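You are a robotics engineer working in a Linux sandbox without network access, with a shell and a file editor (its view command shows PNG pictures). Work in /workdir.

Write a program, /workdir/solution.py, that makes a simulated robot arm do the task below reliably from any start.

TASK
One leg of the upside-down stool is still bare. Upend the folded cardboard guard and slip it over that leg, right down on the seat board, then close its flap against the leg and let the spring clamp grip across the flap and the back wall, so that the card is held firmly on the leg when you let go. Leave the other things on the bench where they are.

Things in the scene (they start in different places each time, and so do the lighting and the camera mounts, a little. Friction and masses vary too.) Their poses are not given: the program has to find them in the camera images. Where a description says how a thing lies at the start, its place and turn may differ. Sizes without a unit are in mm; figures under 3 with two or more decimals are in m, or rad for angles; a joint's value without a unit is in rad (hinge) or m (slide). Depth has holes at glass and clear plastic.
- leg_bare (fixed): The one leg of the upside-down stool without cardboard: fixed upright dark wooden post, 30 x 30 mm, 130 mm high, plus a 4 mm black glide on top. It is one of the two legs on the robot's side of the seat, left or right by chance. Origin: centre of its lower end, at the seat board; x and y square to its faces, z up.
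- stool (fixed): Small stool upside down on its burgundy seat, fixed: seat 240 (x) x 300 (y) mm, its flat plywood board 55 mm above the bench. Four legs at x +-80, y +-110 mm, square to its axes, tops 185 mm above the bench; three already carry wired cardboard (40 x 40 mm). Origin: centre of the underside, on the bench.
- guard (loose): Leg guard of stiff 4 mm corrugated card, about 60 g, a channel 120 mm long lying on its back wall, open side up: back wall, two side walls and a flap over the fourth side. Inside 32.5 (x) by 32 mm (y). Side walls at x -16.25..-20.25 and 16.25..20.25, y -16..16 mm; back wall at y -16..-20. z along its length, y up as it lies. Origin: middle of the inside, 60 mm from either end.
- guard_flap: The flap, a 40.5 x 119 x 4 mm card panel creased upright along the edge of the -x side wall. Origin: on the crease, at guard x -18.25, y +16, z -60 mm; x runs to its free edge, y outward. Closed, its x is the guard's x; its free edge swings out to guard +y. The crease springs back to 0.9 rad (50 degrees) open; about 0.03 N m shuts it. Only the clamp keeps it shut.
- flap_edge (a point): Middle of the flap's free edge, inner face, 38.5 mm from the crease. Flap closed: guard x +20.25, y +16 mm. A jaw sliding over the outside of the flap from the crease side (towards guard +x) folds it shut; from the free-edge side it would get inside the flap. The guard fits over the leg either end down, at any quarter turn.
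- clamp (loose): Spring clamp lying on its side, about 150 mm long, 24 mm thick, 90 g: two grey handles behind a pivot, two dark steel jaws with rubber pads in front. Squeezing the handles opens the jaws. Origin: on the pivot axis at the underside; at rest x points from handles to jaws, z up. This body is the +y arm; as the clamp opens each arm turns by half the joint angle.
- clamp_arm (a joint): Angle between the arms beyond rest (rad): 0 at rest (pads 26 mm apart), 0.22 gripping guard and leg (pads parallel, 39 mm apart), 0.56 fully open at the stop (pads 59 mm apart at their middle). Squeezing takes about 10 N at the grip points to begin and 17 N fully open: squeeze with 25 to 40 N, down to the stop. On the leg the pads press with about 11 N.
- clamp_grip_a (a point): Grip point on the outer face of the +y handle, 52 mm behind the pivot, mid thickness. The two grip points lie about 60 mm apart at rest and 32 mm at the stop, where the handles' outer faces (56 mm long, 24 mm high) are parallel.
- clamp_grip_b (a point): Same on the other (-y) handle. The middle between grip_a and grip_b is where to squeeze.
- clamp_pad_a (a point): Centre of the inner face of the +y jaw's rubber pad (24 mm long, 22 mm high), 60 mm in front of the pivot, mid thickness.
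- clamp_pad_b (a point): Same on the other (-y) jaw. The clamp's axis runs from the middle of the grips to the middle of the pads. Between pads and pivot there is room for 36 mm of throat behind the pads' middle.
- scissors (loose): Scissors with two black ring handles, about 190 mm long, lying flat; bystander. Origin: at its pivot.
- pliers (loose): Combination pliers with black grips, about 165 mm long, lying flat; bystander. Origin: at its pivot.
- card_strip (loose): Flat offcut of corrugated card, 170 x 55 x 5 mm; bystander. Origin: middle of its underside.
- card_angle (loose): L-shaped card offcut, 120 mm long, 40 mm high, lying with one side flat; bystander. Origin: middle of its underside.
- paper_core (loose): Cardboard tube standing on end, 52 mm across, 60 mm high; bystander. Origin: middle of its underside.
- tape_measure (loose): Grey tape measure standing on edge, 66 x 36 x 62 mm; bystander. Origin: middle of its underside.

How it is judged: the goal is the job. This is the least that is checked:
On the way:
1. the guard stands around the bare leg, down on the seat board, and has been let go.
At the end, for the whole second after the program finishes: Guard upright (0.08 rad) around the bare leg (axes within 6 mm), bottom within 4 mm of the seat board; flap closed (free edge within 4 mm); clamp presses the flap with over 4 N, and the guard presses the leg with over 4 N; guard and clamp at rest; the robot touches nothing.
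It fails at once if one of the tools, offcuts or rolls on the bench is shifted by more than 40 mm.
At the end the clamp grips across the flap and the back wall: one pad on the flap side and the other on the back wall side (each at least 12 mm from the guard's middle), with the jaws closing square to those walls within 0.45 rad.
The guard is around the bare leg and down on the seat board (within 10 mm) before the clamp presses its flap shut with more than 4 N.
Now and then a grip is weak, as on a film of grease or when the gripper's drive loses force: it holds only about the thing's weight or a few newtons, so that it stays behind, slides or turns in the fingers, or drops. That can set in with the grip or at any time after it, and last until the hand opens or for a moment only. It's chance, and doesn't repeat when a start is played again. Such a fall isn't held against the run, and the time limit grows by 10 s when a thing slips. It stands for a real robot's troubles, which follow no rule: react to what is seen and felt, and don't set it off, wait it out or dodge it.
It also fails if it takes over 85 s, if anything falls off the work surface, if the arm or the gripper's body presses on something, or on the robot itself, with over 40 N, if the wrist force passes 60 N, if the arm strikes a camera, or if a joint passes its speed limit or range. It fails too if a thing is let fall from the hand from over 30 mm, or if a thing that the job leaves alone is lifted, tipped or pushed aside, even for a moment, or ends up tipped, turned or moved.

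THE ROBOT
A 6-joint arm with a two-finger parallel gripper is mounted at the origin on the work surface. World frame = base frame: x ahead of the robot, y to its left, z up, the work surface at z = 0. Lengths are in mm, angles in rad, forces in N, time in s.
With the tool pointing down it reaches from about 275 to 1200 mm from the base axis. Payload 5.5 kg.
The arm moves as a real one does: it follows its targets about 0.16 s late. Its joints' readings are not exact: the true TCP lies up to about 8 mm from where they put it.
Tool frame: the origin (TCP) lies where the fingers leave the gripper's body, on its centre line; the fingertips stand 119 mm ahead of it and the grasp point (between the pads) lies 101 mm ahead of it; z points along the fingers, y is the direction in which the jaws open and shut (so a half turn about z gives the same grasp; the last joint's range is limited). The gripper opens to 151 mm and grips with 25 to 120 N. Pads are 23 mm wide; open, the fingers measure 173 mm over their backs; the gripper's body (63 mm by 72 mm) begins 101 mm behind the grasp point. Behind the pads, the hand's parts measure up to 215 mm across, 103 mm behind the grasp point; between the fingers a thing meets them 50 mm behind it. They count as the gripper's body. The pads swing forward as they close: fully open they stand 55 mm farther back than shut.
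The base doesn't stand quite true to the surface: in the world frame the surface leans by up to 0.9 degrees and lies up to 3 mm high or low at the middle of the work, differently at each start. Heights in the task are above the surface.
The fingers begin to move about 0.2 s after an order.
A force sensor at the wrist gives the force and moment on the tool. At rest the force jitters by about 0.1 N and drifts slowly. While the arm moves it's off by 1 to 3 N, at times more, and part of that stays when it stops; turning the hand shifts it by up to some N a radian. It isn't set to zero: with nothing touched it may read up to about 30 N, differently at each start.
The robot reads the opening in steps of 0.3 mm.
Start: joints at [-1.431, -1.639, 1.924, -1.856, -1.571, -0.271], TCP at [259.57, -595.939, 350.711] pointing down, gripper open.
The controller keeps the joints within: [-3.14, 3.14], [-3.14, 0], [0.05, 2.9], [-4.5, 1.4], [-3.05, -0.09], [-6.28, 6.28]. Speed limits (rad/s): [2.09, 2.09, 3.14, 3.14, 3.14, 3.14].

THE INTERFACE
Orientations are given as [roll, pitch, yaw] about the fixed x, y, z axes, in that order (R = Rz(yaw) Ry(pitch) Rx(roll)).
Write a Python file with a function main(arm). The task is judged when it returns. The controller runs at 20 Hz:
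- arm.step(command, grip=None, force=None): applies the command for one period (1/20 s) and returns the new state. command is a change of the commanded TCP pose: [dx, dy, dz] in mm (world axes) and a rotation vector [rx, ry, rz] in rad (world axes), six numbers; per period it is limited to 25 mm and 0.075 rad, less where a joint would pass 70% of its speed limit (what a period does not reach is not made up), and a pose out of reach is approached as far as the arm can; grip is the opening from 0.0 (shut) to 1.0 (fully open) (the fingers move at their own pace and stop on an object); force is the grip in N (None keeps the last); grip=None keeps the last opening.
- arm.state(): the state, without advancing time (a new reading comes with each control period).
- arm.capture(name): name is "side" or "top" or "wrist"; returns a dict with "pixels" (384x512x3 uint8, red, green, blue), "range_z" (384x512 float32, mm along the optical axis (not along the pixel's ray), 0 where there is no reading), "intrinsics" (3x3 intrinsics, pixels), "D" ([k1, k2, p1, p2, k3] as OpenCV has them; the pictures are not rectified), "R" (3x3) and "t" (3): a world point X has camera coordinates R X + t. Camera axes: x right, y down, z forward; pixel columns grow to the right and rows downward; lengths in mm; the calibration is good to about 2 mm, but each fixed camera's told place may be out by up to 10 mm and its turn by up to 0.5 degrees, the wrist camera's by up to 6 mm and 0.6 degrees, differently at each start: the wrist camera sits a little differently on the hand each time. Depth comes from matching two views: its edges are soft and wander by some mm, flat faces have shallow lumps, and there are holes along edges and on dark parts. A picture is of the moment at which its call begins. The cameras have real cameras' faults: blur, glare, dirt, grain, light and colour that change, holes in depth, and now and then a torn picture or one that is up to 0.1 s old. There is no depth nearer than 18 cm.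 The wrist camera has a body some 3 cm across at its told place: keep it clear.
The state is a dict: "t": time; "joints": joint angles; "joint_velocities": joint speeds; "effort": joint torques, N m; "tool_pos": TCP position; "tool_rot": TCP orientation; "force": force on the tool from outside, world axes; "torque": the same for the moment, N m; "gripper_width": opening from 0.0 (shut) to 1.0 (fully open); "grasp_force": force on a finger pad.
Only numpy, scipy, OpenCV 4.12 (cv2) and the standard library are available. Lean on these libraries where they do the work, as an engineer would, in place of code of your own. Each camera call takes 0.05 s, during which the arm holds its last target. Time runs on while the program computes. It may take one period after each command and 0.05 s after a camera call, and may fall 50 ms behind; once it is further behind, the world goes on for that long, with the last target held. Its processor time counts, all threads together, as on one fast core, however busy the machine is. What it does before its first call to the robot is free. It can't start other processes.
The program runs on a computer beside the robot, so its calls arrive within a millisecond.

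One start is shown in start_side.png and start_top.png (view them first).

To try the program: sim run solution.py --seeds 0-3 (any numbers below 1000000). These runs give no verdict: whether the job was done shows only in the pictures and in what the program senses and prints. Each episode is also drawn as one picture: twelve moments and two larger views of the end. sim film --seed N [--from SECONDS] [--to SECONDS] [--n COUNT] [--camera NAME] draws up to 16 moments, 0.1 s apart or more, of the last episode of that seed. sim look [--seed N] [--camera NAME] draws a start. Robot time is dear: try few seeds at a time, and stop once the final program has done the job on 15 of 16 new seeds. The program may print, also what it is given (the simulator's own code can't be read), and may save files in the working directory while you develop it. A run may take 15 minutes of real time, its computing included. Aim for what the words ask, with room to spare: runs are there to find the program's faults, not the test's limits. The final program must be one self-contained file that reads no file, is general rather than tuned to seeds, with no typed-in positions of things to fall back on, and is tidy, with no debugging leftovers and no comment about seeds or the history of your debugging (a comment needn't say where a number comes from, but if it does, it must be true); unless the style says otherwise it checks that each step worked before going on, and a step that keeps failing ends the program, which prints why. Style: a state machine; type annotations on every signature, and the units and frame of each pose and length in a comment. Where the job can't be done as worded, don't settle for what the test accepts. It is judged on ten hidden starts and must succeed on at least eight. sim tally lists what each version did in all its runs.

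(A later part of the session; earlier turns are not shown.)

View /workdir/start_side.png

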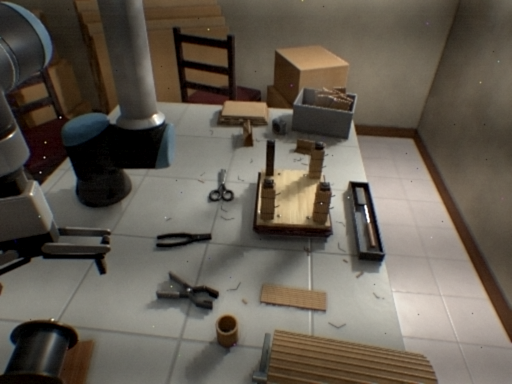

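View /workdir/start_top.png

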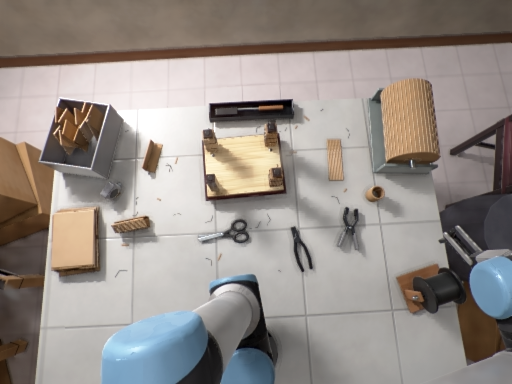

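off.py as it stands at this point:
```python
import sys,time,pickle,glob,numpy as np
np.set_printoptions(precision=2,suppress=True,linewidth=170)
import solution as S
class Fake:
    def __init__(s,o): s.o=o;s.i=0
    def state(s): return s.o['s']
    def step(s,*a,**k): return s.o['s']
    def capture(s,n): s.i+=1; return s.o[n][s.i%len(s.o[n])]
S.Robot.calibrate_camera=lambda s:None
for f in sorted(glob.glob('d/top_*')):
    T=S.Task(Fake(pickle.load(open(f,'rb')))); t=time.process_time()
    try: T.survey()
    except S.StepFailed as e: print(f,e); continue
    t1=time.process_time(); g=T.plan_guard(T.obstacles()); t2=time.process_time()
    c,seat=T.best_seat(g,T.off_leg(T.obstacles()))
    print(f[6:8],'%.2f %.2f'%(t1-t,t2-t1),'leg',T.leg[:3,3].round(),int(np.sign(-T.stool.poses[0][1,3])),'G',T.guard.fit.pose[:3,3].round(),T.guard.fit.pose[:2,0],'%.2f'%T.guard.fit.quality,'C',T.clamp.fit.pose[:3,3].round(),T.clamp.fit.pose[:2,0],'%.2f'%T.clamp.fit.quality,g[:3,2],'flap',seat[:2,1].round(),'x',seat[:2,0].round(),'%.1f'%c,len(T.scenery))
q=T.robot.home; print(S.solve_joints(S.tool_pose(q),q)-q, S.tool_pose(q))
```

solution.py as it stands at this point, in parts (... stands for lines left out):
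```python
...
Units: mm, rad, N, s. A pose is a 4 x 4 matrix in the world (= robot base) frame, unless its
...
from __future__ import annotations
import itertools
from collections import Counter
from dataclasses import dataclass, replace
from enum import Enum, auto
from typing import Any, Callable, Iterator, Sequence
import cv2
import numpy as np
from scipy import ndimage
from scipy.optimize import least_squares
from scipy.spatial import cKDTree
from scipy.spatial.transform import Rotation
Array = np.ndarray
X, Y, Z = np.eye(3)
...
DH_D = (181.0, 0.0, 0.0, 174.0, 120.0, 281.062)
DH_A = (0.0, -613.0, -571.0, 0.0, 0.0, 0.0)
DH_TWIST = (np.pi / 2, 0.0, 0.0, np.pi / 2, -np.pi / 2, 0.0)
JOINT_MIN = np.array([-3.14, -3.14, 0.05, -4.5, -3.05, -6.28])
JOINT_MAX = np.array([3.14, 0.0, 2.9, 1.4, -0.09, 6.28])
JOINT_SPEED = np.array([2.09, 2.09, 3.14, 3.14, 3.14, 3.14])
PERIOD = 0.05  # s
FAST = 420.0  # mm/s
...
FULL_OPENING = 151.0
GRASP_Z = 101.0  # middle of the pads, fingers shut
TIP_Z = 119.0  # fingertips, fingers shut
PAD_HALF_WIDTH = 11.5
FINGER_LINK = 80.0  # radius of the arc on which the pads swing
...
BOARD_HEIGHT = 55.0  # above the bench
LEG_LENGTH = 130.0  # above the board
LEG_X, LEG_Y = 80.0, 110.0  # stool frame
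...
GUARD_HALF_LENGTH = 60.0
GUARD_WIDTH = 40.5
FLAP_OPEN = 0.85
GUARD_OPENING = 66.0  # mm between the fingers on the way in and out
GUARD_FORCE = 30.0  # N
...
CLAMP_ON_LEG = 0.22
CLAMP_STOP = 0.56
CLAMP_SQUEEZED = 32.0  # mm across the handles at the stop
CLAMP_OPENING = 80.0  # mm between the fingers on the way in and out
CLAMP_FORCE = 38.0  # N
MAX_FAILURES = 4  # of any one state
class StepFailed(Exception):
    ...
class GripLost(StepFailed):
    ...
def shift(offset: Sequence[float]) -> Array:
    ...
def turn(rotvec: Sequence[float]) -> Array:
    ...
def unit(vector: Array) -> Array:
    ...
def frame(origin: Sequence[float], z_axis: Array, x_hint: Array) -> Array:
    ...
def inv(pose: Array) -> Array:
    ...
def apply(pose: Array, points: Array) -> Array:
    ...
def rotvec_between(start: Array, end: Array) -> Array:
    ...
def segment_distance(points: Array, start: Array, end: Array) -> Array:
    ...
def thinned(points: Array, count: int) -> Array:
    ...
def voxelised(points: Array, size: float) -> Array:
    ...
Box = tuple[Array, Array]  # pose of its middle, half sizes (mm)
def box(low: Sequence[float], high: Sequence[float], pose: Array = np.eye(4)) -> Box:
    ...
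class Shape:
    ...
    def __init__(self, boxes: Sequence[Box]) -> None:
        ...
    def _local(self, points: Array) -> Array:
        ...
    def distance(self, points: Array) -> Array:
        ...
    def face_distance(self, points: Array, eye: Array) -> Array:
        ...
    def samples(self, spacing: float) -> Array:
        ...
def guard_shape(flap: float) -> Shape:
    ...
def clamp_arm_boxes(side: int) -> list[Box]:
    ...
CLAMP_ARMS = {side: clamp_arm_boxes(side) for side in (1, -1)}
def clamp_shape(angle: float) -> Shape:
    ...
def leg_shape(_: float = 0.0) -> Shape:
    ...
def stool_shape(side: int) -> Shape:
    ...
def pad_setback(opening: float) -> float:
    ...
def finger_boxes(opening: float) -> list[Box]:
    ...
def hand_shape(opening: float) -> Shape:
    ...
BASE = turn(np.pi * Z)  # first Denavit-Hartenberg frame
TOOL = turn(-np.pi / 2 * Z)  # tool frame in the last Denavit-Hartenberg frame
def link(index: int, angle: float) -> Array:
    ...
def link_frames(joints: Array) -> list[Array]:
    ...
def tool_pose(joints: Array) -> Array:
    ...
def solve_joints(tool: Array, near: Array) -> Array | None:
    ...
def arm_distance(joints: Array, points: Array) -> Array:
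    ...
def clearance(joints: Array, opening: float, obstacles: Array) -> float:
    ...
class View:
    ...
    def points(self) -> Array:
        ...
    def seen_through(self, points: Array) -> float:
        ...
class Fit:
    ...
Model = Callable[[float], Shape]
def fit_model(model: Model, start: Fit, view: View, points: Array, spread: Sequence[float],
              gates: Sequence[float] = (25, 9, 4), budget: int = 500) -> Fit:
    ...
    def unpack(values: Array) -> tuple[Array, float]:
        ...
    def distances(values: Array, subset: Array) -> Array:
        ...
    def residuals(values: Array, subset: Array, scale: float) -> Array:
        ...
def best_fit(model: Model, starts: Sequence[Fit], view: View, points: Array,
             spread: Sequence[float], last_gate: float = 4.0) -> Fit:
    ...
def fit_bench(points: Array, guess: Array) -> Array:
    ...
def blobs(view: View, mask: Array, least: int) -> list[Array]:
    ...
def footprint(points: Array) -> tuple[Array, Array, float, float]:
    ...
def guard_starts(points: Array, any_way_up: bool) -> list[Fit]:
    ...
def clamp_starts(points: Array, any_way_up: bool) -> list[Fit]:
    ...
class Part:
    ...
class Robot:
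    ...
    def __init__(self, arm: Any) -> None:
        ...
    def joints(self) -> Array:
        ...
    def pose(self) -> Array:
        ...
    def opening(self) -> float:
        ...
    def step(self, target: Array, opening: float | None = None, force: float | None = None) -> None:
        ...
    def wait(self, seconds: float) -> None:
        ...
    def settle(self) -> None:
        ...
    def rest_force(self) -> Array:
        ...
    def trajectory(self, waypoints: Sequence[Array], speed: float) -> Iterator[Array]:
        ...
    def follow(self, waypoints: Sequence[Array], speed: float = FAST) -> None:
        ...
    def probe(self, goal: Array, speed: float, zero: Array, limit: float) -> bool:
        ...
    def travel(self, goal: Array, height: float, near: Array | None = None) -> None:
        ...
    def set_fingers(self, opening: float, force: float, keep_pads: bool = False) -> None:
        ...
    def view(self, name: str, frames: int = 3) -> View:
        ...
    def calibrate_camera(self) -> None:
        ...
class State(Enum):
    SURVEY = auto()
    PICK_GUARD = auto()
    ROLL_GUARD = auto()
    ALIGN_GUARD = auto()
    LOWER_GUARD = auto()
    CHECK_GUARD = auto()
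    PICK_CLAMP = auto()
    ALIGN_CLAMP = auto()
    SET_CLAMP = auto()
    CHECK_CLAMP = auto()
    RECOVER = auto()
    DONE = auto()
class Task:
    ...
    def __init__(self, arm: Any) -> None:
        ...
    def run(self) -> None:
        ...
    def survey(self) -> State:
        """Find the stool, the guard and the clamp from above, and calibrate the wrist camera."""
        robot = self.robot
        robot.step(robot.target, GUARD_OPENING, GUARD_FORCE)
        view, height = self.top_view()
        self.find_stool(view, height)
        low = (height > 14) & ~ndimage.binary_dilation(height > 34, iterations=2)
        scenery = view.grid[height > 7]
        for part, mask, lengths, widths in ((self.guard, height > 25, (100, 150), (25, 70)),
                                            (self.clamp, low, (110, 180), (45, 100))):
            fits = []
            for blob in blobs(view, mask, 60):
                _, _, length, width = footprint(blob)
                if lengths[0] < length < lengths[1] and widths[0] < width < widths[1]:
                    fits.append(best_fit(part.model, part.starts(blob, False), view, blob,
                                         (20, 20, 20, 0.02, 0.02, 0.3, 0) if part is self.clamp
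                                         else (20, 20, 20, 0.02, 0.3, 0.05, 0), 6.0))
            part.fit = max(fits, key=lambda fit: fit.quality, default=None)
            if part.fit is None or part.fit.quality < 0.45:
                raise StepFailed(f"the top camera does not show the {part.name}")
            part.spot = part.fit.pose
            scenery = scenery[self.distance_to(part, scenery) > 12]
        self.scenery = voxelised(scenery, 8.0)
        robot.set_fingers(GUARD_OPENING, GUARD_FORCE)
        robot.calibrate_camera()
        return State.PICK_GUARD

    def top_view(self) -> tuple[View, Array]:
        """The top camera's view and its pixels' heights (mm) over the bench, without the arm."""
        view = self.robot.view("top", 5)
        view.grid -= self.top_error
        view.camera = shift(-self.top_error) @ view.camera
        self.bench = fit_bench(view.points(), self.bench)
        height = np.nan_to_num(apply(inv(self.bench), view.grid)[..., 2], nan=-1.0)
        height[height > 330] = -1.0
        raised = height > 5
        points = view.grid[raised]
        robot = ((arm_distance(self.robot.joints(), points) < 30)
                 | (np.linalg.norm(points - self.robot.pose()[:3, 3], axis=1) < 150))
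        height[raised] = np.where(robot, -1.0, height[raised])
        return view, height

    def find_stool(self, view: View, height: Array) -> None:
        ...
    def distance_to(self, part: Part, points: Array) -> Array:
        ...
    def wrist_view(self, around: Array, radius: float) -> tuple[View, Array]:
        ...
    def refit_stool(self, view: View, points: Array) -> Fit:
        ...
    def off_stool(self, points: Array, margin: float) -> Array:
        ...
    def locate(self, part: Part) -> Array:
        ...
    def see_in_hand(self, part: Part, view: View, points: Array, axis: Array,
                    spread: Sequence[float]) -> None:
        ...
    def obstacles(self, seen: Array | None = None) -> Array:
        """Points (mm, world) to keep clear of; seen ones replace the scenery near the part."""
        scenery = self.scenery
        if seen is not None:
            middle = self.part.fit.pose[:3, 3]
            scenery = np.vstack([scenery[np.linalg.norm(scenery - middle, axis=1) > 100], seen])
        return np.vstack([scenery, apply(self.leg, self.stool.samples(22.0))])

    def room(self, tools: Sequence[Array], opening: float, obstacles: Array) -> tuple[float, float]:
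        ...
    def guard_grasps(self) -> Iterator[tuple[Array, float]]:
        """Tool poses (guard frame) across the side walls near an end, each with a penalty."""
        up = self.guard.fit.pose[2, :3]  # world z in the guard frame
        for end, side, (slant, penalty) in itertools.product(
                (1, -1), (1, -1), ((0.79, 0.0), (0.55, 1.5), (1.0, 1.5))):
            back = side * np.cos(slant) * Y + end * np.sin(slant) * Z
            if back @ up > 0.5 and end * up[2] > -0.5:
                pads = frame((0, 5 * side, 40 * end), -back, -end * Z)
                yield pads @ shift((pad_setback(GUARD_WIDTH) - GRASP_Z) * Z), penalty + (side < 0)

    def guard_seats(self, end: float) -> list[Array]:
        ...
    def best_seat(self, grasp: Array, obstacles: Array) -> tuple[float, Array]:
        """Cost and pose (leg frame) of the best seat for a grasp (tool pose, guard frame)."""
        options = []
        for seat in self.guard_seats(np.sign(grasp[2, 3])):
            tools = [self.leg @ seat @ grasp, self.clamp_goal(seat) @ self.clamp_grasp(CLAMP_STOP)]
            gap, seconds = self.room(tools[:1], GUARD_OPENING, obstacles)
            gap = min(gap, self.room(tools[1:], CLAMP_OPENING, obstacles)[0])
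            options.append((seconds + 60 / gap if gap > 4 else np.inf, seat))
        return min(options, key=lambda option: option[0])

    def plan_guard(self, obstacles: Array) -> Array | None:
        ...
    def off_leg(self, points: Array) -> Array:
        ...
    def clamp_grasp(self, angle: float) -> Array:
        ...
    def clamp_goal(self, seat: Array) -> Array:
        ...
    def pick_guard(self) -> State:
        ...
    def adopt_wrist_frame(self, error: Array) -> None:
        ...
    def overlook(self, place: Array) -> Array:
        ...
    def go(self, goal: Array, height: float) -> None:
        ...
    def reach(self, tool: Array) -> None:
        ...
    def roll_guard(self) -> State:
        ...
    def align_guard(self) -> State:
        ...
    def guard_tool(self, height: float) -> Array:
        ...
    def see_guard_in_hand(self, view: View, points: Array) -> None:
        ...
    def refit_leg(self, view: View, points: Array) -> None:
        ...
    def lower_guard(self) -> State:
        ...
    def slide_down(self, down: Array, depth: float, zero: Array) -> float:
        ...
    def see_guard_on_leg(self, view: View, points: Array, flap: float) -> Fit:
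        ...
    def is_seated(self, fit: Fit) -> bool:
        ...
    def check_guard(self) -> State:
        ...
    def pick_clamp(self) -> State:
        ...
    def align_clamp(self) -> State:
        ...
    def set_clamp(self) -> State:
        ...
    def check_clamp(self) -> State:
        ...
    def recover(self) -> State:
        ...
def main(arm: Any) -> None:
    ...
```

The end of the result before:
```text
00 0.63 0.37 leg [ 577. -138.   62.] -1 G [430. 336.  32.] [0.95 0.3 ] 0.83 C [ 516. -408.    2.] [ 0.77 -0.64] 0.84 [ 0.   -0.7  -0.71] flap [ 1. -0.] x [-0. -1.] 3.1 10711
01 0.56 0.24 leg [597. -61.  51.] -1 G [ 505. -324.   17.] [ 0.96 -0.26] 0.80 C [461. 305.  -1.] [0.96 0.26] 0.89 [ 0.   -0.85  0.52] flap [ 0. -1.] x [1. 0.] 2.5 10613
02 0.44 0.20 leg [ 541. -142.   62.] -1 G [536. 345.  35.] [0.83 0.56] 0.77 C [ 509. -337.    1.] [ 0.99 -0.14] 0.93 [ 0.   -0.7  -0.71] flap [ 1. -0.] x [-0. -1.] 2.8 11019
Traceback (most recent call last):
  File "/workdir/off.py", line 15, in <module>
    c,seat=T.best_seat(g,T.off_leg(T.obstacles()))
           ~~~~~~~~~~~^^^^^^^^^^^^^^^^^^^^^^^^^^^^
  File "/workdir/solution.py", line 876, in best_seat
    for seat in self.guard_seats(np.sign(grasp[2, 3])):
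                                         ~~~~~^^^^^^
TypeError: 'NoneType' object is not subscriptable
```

```bash
cd /workdir; wc solution.py; python3 - <<'E'
s=open('solution.py').read()
s=s.replace('''        """Points (mm, world) to keep clear of; seen ones replace the scenery near the part."""
        scenery = self.scenery
        if seen is not None:
            middle = self.part.fit.pose[:3, 3]
            scenery = np.vstack([scenery[np.linalg.norm(scenery - middle, axis=1) > 100], seen])
        return np.vstack([scenery, apply(self.leg, self.stool.samples(22.0))])
''','''        """Points (mm, world) to keep clear of. Close to the part, only seen ones count."""
        far = np.linalg.norm(self.scenery - self.part.fit.pose[:3, 3], axis=1) > 90
        return np.vstack([self.scenery[far], apply(self.leg, self.stool.samples(22.0)),
                          np.empty((0, 3)) if seen is None else seen])
''')
s=s.replace('''            options.append((seconds + 60 / gap if gap > 4 else np.inf, seat))
''','''            inside = self.stool.distance(apply(seat, grasp[None, :3, 3] * (1, 1.5, 0)))[0] < 62
            options.append((seconds + 60 / gap + 2 * inside if gap > 4 else np.inf, seat))
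''')
s=s.replace('''        self.scenery = voxelised(scenery, 8.0)''','''        self.scenery = voxelised(scenery, 10.0)''')
open('solution.py','w').write(s)
E
OMP_NUM_THREADS=1 OPENBLAS_NUM_THREADS=1 python3 off.py
```

```text
 1180  6947 57112 solution.py
00 0.58 0.19 leg [ 577. -138.   62.] -1 G [430. 336.  32.] [0.95 0.3 ] 0.83 C [ 516. -408.    2.] [ 0.77 -0.64] 0.84 [ 0.   -0.85  0.52] flap [ 0. -1.] x [1. 0.] 3.0 7685
01 0.31 0.18 leg [597. -61.  51.] -1 G [ 505. -324.   17.] [ 0.96 -0.26] 0.80 C [461. 305.  -1.] [0.96 0.26] 0.89 [ 0.   -0.85  0.52] flap [ 0. -1.] x [1. 0.] 2.7 8033
02 0.23 0.13 leg [ 541. -142.   62.] -1 G [536. 345.  35.] [0.83 0.56] 0.77 C [ 509. -337.    1.] [ 0.99 -0.14] 0.93 [ 0.   -0.85  0.52] flap [ 0. -1.] x [1. 0.] 2.7 7788
Traceback (most recent call last):
  File "/workdir/off.py", line 15, in <module>
    c,seat=T.best_seat(g,T.off_leg(T.obstacles()))
           ~~~~~~~~~~~^^^^^^^^^^^^^^^^^^^^^^^^^^^^
  File "/workdir/solution.py", line 874, in best_seat
    for seat in self.guard_seats(np.sign(grasp[2, 3])):
                                         ~~~~~^^^^^^
TypeError: 'NoneType' object is not subscriptable
```

```bash
cd /workdir; cat > dbg.py <<'E'
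exec(open('off.py').read().split('for f in')[0])
for n in (3,0):
  T=S.Task(Fake(pickle.load(open('d/top_%02d.pkl'%n,'rb'))));T.survey()
  ob=T.obstacles(); G=T.guard.fit.pose; print(G,T.leg)
  for g,c in T.guard_grasps():
    tool=G@g; q=S.solve_joints(tool,T.robot.home)
    d=S.hand_shape(66).distance(S.apply(S.inv(tool),ob))
    print(g[:3,2],q,T.room([tool@S.shift(-90*S.Z),tool],66,ob),d.min(),ob[d.argmin()],S.arm_distance(q,ob).min(),ob[S.arm_distance(q,ob).argmin()])
    for seat in T.guard_seats(np.sign(g[2,3])):
        print('    ',seat[:2,1],T.room([T.leg@seat@g],66,T.off_leg(ob)),T.room([T.clamp_goal(seat)@T.clamp_grasp(.56)],80,T.off_leg(ob)))
E
python3 dbg.py
```

```text
[[ -0.7   -0.72  -0.03 911.29]
 [  0.    -0.05   1.    56.85]
 [ -0.72   0.7    0.03   6.2 ]
 [  0.     0.     0.     1.  ]] [[  0.99  -0.12  -0.01 552.57]
 [  0.12   0.99   0.   120.9 ]
 [  0.01  -0.     1.    56.94]
 [  0.     0.     0.     1.  ]]
[ 0.   -0.7  -0.71] [ 0.24 -0.85  1.94 -3.25 -2.47  1.85] (np.float64(-48.14138259611983), np.float64(1.7929478186497338)) 0.0 [719.7  163.08 154.37] 11.464802169275025 [688.51 157.85 137.41]
     [0. 1.] (np.float64(30.83393087501105), np.float64(1.3395156417257146)) (np.float64(30.83393087501105), np.float64(0.9478806593347053))
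     [-1.  0.] (np.float64(9.028984062496505), np.float64(2.2869603535332486)) (np.float64(30.83393087501105), np.float64(1.264324827183748))
     [ 1. -0.] (np.float64(30.83393087501105), np.float64(1.0412380019078338)) (np.float64(30.83393087501105), np.float64(1.3500542396714892))
[ 0.   -0.85 -0.52] [ 0.15 -0.94  2.05 -3.41 -2.18  1.7 ] (np.float64(-53.47695292435828), np.float64(1.6137802079953505)) 0.0 [688.51 157.85 137.41] -25.31714665379872 [563.76 122.58 185.1 ]
     [0. 1.] (np.float64(30.83393087501105), np.float64(1.4013810805113367)) (np.float64(30.83393087501105), np.float64(0.9478806593347053))
     [-1.  0.] (-inf, 0.0) (np.float64(30.83393087501105), np.float64(1.264324827183748))
     [ 1. -0.] (np.float64(8.769775334776597), np.float64(1.048030402463374)) (np.float64(30.83393087501105), np.float64(1.3500542396714892))
[ 0.   -0.85  0.52] [-0.53 -1.    2.12 -3.07 -0.67 -2.17] (np.float64(-57.58091235569326), np.float64(1.6895662936406155)) 0.0 [719.93 -96.61 107.62] 30.83393087501105 [-100.12  -84.22   23.99]
     [ 0. -1.] (np.float64(0.0), np.float64(0.6011968647838469)) (np.float64(30.83393087501105), np.float64(0.9478806593347053))
     [ 1. -0.] (np.float64(8.769775334776597), np.float64(1.048030402463374)) (np.float64(30.83393087501105), np.float64(1.264324827183748))
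     [-1.  0.] (-inf, 0.0) (np.float64(30.83393087501105), np.float64(1.3500542396714892))
[[  0.95  -0.01   0.3  430.41]
 [  0.3   -0.    -0.95 335.64]
 [  0.01   1.     0.    32.15]
 [  0.     0.     0.     1.  ]] [[   0.96    0.29    0.    576.99]
 [  -0.29    0.96   -0.01 -137.58]
 [  -0.      0.01    1.     62.07]
 [   0.      0.      0.      1.  ]]
[ 0.   -0.7  -0.71] [-0.26 -1.55  2.41 -1.94 -0.93 -2.31] (np.float64(26.209875312866558), np.float64(1.7689439698467369)) 28.602592013031153 [404.05 231.09  19.49] 27.475572256241236 [ 41.08  62.88 296.12]
     [0. 1.] (np.float64(5.080446389124849), np.float64(0.997570145440159)) (np.float64(25.121636734691705), np.float64(0.6198109463689243))
     [-1.  0.] (np.float64(24.43916393370138), np.float64(2.2740521225265704)) (np.float64(24.203468389995194), np.float64(1.2756096631343647))
     [ 1. -0.] (np.float64(25.46639086633263), np.float64(0.7202237370589095)) (np.float64(26.322065178048334), np.float64(1.3187553075440135))
[ 0.   -0.85 -0.52] [-0.13 -1.64  2.42 -2.1  -1.08 -2.08] (np.float64(28.091646772527852), np.float64(1.5909943727944647)) 35.2447957251893 [404.05 231.09  19.49] 29.565147722953327 [ 41.08  62.88 296.12]
     [0. 1.] (np.float64(0.0), np.float64(1.0599013644048245)) (np.float64(25.121636734691705), np.float64(0.6198109463689243))
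     [-1.  0.] (-inf, 0.0) (np.float64(24.203468389995194), np.float64(1.2756096631343647))
     [ 1. -0.] (np.float64(8.707222510343257), np.float64(0.7283240139071627)) (np.float64(26.322065178048334), np.float64(1.3187553075440135))
[ 0.   -0.54 -0.84] [-0.34 -1.43  2.37 -1.77 -0.83 -2.53] (np.float64(21.57140541152843), np.float64(1.9001757814927132)) 21.571405411528346 [407.21 226.32  24.08] 26.451362898556212 [ 41.08  62.88 296.12]
     [0. 1.] (np.float64(28.71276194957707), np.float64(0.9249915696374487)) (np.float64(25.121636734691705), np.float64(0.6198109463689243))
     [-1.  0.] (np.float64(24.75356758154932), np.float64(2.2851506086882267)) (np.float64(24.203468389995194), np.float64(1.2756096631343647))
     [ 1. -0.] (np.float64(25.392113817114534), np.float64(0.710195880332075)) (np.float64(26.322065178048334), np.float64(1.3187553075440135))
[ 0.   -0.7   0.71] [ 0.84 -1.26  2.06 -1.9  -2.24  2.27] (np.float64(7.671786267573239), np.float64(2.093788799297513)) 33.05274244545175 [499.03 419.88  24.3 ] 30.13467419092686 [116.78 -57.43  55.99]
     [ 0. -1.] (np.float64(24.73480033290062), np.float64(0.747838341069652)) (np.float64(25.121636734691705), np.float64(0.6198109463689243))
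     [ 1. -0.] (np.float64(25.46639086633263), np.float64(0.7202237370589095)) (np.float64(24.203468389995194), np.float64(1.2756096631343647))
     [-1.  0.] (np.float64(24.43916393370138), np.float64(2.2740521225265704)) (np.float64(26.322065178048334), np.float64(1.3187553075440135))
[ 0.   -0.85  0.52] [ 0.74 -1.39  2.15 -2.09 -2.07  2.07] (np.float64(30.13467419092686), np.float64(1.9379943430292395)) 36.82958888139488 [499.03 419.88  24.3 ] 30.13467419092686 [116.78 -57.43  55.99]
     [ 0. -1.] (np.float64(25.278242291117408), np.float64(0.5907038989642801)) (np.float64(25.121636734691705), np.float64(0.6198109463689243))
     [ 1. -0.] (np.float64(8.707222510343314), np.float64(0.7283240139071627)) (np.float64(24.203468389995194), np.float64(1.2756096631343647))
     [-1.  0.] (-inf, 0.0) (np.float64(26.322065178048334), np.float64(1.3187553075440135))
[ 0.   -0.54  0.84] [ 0.9  -1.15  1.98 -1.69 -2.35  2.47] (np.float64(-6.9814759056877165), np.float64(2.2328215509629112)) 28.445113961981782 [429.37 548.74  62.62] 30.13467419092686 [116.78 -57.43  55.99]
     [ 0. -1.] (np.float64(24.398463303308148), np.float64(0.8753276766924526)) (np.float64(25.121636734691705), np.float64(0.6198109463689243))
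     [ 1. -0.] (np.float64(25.392113817114534), np.float64(0.710195880332075)) (np.float64(24.203468389995194), np.float64(1.2756096631343647))
     [-1.  0.] (np.float64(24.75356758154932), np.float64(2.2851506086882267)) (np.float64(26.322065178048334), np.float64(1.3187553075440135))
```

```bash
cd /workdir; python3 - <<'E'
s=open('solution.py').read()
s=s.replace("((0.79, 0.0), (0.55, 1.5), (1.0, 1.5))","((0.79, 0.0), (0.66, 4.0), (0.92, 4.0))")
s=s.replace('''        scenery = view.grid[height > 7]
        for part, mask, lengths, widths in ((self.guard, height > 25, (100, 150), (25, 70)),
                                            (self.clamp, low, (110, 180), (45, 100))):
            fits = []
            for blob in blobs(view, mask, 60):
                _, _, length, width = footprint(blob)
                if lengths[0] < length < lengths[1] and widths[0] < width < widths[1]:
''','''        scenery = view.grid[(height > 7) & (height < 220)]
        for part, mask, size in ((self.guard, height > 25, (125, 47, 64)),
                                 (self.clamp, low, (148, 70, 24))):
            fits = []
            for blob in blobs(view, mask, 60):
                top = np.percentile(apply(inv(self.bench), blob)[:, 2], 97)
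                if np.all(np.abs(np.subtract((*footprint(blob)[2:], top), size)) < (32, 25, 13)):
''')
s=s.replace('''        robot = ((arm_distance(self.robot.joints(), points) < 30)
''','''        robot = ((arm_distance(self.robot.joints(), points) < 30)
                 | (np.linalg.norm(points[:, :2], axis=1) < 200)
''')
open('solution.py','w').write(s)
E
OMP_NUM_THREADS=1 OPENBLAS_NUM_THREADS=1 python3 off.py
```

```text
00 0.42 0.13 leg [ 577. -138.   62.] -1 G [430. 336.  32.] [0.95 0.3 ] 0.83 C [ 516. -408.    2.] [ 0.77 -0.64] 0.84 [ 0.   -0.7  -0.71] flap [ 1. -0.] x [-0. -1.] 4.4 7657
01 0.25 0.09 leg [597. -61.  51.] -1 G [ 505. -324.   17.] [ 0.96 -0.26] 0.80 C [461. 305.  -1.] [0.96 0.26] 0.89 [ 0.   -0.7  -0.71] flap [-1.  0.] x [0. 1.] 2.5 8008
02 0.31 0.17 leg [ 541. -142.   62.] -1 G [536. 345.  35.] [0.83 0.56] 0.77 C [ 509. -337.    1.] [ 0.99 -0.14] 0.93 [ 0.   -0.7  -0.71] flap [ 1. -0.] x [-0. -1.] 4.4 7766
03 0.29 0.12 leg [553. 121.  57.] 1 G [481. 303.  19.] [ 0.93 -0.36] 0.82 C [ 487. -341.    0.] [0.99 0.12] 0.92 [ 0.   -0.7  -0.71] flap [0. 1.] x [1. 0.] 2.5 7856
Traceback (most recent call last):
  File "/workdir/off.py", line 15, in <module>
    c,seat=T.best_seat(g,T.off_leg(T.obstacles()))
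           ~~~~~~~~~~~^^^^^^^^^^^^^^^^^^^^^^^^^^^^
  File "/workdir/solution.py", line 875, in best_seat
    for seat in self.guard_seats(np.sign(grasp[2, 3])):
                                         ~~~~~^^^^^^
TypeError: 'NoneType' object is not subscriptable
```

```bash
cd /workdir; sed -i 's/for n in (3,0)/for n in (4,)/' dbg.py; python3 dbg.py | sed 's/np.float64//g' | head -30
```

```text
[[   0.92   -0.04    0.39  439.62]
 [   0.39    0.03   -0.92 -388.38]
 [   0.02    1.      0.04   13.59]
 [   0.      0.      0.      1.  ]] [[  0.97  -0.24   0.01 613.1 ]
 [  0.24   0.97   0.   -58.23]
 [ -0.01   0.     1.    48.21]
 [  0.     0.     0.     1.  ]]
[ 0.   -0.7  -0.71] [-1.08 -1.07  1.7  -1.46 -1.5  -3.09] ((-20.494783402443687), (2.226255963613064)) 18.858371410573113 [ 517.17 -517.45   52.26] -20.494783402443687 [194.23 152.76 191.11]
     [0. 1.] ((4.895718045920987), (1.1504209277847974)) ((14.598162558700835), (0.6897331172531521))
     [-1.  0.] ((-29.01443422064085), (1.8570435357051056)) ((12.719423515480116), (1.5189633959765343))
     [ 1. -0.] ((34.38280163384229), (0.9189842071506027)) ((58.47513132403409), (1.024539948107295))
[ 0.   -0.79 -0.61] [-1.08 -1.15  1.79 -1.6  -1.5  -3.08] ((-20.878564173424763), (2.205334566422381)) 30.99632830933234 [ 517.17 -517.45   52.26] -20.878564173424763 [194.23 152.76 191.11]
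     [0. 1.] ((0.0), (1.1457135755440246)) ((14.598162558700835), (0.6897331172531521))
     [-1.  0.] ((-31.989456291661597), (1.8247625479964225)) ((12.719423515480116), (1.5189633959765343))
     [ 1. -0.] ((21.99022578363821), (0.9301463203400335)) ((58.47513132403409), (1.024539948107295))
[ 0.   -0.61 -0.8 ] [-1.08 -0.98  1.61 -1.33 -1.49 -3.1 ] ((-20.20234553635521), (2.2471509466428707)) 3.776898698818286 [ 627.19 -661.    175.13] -20.20234553635521 [194.23 152.76 191.11]
     [0. 1.] ((32.19603894807797), (1.1897175792590036)) ((14.598162558700835), (0.6897331172531521))
     [-1.  0.] ((-20.325028830324996), (1.8908190995318146)) ((12.719423515480116), (1.5189633959765343))
     [ 1. -0.] ((47.30359574239549), (0.9052415324422199)) ((58.47513132403409), (1.024539948107295))
Traceback (most recent call last):
  File "/workdir/dbg.py", line 8, in <module>
    print(g[:3,2],q,T.room([tool@S.shift(-90*S.Z),tool],66,ob),d.min(),ob[d.argmin()],S.arm_distance(q,ob).min(),ob[S.arm_distance(q,ob).argmin()])
                                                                                      ~~~~~~~~~~~~~~^^^^^^
  File "/workdir/solution.py", line 311, in arm_distance
    frames = link_frames(joints)
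  File "/workdir/solution.py", line 274, in link_frames
    links = (link(index, angle) for index, angle in enumerate(joints))
                                                    ~~~~~~~~~^^^^^^^^
TypeError: 'NoneType' object is not iterable
```

```bash
cd /workdir; python3 - <<'E'
s=open('solution.py').read()
s=s.replace('''        height[height > 330] = -1.0
        raised = height > 5
        points = view.grid[raised]
        robot = ((arm_distance(self.robot.joints(), points) < 30)
                 | (np.linalg.norm(points[:, :2], axis=1) < 200)
                 | (np.linalg.norm(points - self.robot.pose()[:3, 3], axis=1) < 150))
        height[raised] = np.where(robot, -1.0, height[raised])
''','''        robot = height > 5
        points = view.grid[robot]
        robot[robot] = ((arm_distance(self.robot.joints(), points) < 30) | (points[:, 2] > 340)
                        | (np.linalg.norm(points - self.robot.pose()[:3, 3], axis=1) < 150))
        height[ndimage.binary_dilation(robot, iterations=4)] = -1.0
''')
s=s.replace("2 * inside","3 * inside")
open('solution.py','w').write(s)
E
OMP_NUM_THREADS=1 OPENBLAS_NUM_THREADS=1 python3 off.py
```

```text
00 0.46 0.09 leg [ 577. -138.   62.] -1 G [430. 336.  32.] [0.95 0.3 ] 0.83 C [ 516. -408.    2.] [ 0.77 -0.64] 0.84 [ 0.   -0.7  -0.71] flap [-1.  0.] x [0. 1.] 3.1 7599
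01 0.33 0.10 leg [597. -61.  51.] -1 G [ 505. -324.   17.] [ 0.96 -0.26] 0.80 C [461. 305.  -1.] [0.96 0.26] 0.89 [ 0.   -0.7  -0.71] flap [-1.  0.] x [0. 1.] 2.5 7959
02 0.30 0.13 leg [ 541. -142.   62.] -1 G [536. 345.  35.] [0.83 0.56] 0.77 C [ 509. -337.    1.] [ 0.99 -0.14] 0.93 [ 0.   -0.7  -0.71] flap [-1.  0.] x [0. 1.] 3.5 7725
03 0.23 0.09 leg [553. 121.  57.] 1 G [481. 303.  19.] [ 0.93 -0.36] 0.82 C [ 487. -341.    0.] [0.99 0.12] 0.92 [ 0.   -0.7  -0.71] flap [0. 1.] x [1. 0.] 2.5 7808
04 0.22 0.05 leg [613. -58.  48.] -1 G [ 440. -388.   14.] [0.92 0.39] 0.79 C [463. 330.  -7.] [0.94 0.33] 0.86 [ 0.   -0.7  -0.71] flap [-1.  0.] x [0. 1.] 2.9 7781
05 0.23 0.11 leg [600. 130.  48.] 1 G [ 461. -310.    8.] [ 1.   -0.02] 0.80 C [481. 414.  -6.] [0.98 0.18] 0.91 [ 0.   -0.7  -0.71] flap [0. 1.] x [1. 0.] 2.5 7701
06 0.30 0.11 leg [565.  74.  57.] 1 G [460. 351.  17.] [ 0.94 -0.33] 0.79 C [ 444. -346.    2.] [0.96 0.27] 0.92 [ 0.   -0.7  -0.71] flap [0. 1.] x [1. 0.] 2.4 7753
07 0.33 0.12 leg [599. -66.  53.] -1 G [488. 384.  24.] [ 0.96 -0.28] 0.83 C [ 481. -367.   -9.] [ 0.95 -0.32] 0.87 [ 0.   -0.7   0.71] flap [ 0. -1.] x [1. 0.] 2.7 7663
08 0.32 0.12 leg [551.  77.  58.] 1 G [425. 392.  19.] [ 0.94 -0.34] 0.79 C [ 495. -371.    2.] [0.97 0.24] 0.89 [ 0.   -0.7   0.71] flap [-1.  0.] x [-0. -1.] 2.9 7754
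09 0.32 0.09 leg [596. 108.  56.] 1 G [533. 431.  21.] [ 0.96 -0.28] 0.80 C [ 460. -339.    2.] [ 0.98 -0.21] 0.89 [ 0.   -0.7  -0.71] flap [0. 1.] x [1. 0.] 2.7 7593
10 0.29 0.14 leg [527.  66.  54.] 1 G [ 490. -419.   14.] [ 1.   -0.01] 0.81 C [434. 363.   1.] [ 1.   -0.04] 0.91 [ 0.   -0.7   0.71] flap [-1.  0.] x [-0. -1.] 3.2 7738
11 0.32 0.12 leg [562.  90.  49.] 1 G [460. 320.  14.] [1.   0.06] 0.82 C [ 510. -356.   -5.] [0.94 0.35] 0.88 [ 0.   -0.7   0.71] flap [-1.  0.] x [-0. -1.] 2.8 8029
12 0.33 0.12 leg [586. -59.  57.] -1 G [458. 399.  20.] [1.   0.09] 0.82 C [ 504. -384.   -2.] [0.98 0.22] 0.92 [ 0.   -0.7  -0.71] flap [-1.  0.] x [0. 1.] 3.7 7796
13 0.31 0.12 leg [624. -71.  61.] -1 G [484. 406.  28.] [ 0.99 -0.12] 0.82 C [ 448. -357.    4.] [ 0.99 -0.11] 0.83 [ 0.   -0.7  -0.71] flap [-1.  0.] x [0. 1.] 3.1 7811
14 0.30 0.11 leg [554. 136.  56.] 1 G [ 517. -301.   24.] [ 0.95 -0.31] 0.83 C [541. 344.  -3.] [ 0.99 -0.11] 0.87 [ 0.   -0.7  -0.71] flap [0. 1.] x [1. 0.] 2.5 7690
15 0.30 0.09 leg [643. 122.  57.] 1 G [486. 380.  28.] [ 1.   -0.09] 0.81 C [ 503. -310.   -7.] [ 0.99 -0.12] 0.92 [ 0.   -0.7  -0.71] flap [0. 1.] x [1. 0.] 2.5 7593
16 0.29 0.14 leg [ 556. -119.   59.] -1 G [504. 364.  18.] [1.   0.04] 0.85 C [ 468. -420.    5.] [0.96 0.27] 0.87 [ 0.   -0.79  0.61] flap [ 0. -1.] x [1. 0.] 2.0 7648
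17 0.24 0.13 leg [563.  65.  57.] 1 G [480. 396.  28.] [0.99 0.15] 0.79 C [ 441. -440.   -7.] [ 0.87 -0.5 ] 0.93 [ 0.   -0.7  -0.71] flap [0. 1.] x [1. 0.] 2.8 7601
18 0.25 0.09 leg [621. 172.  52.] 1 G [488. 376.  18.] [0.99 0.11] 0.80 C [ 520. -328.   -8.] [ 0.96 -0.28] 0.81 [ 0.   -0.7  -0.71] flap [0. 1.] x [1. 0.] 2.3 7886
19 0.25 0.11 leg [585. 184.  50.] 1 G [ 497. -401.   10.] [ 0.96 -0.28] 0.79 C [494. 326.  -5.] [ 0.89 -0.46] 0.82 [ 0.   -0.7   0.71] flap [-1.  0.] x [-0. -1.] 2.6 7832
[ 0. -0.  0. -0.  0. -0.] [[   0.4    -0.92   -0.    259.57]
 [  -0.92   -0.4    -0.   -595.94]
 [   0.      0.     -1.    350.71]
 [   0.      0.      0.      1.  ]]
```

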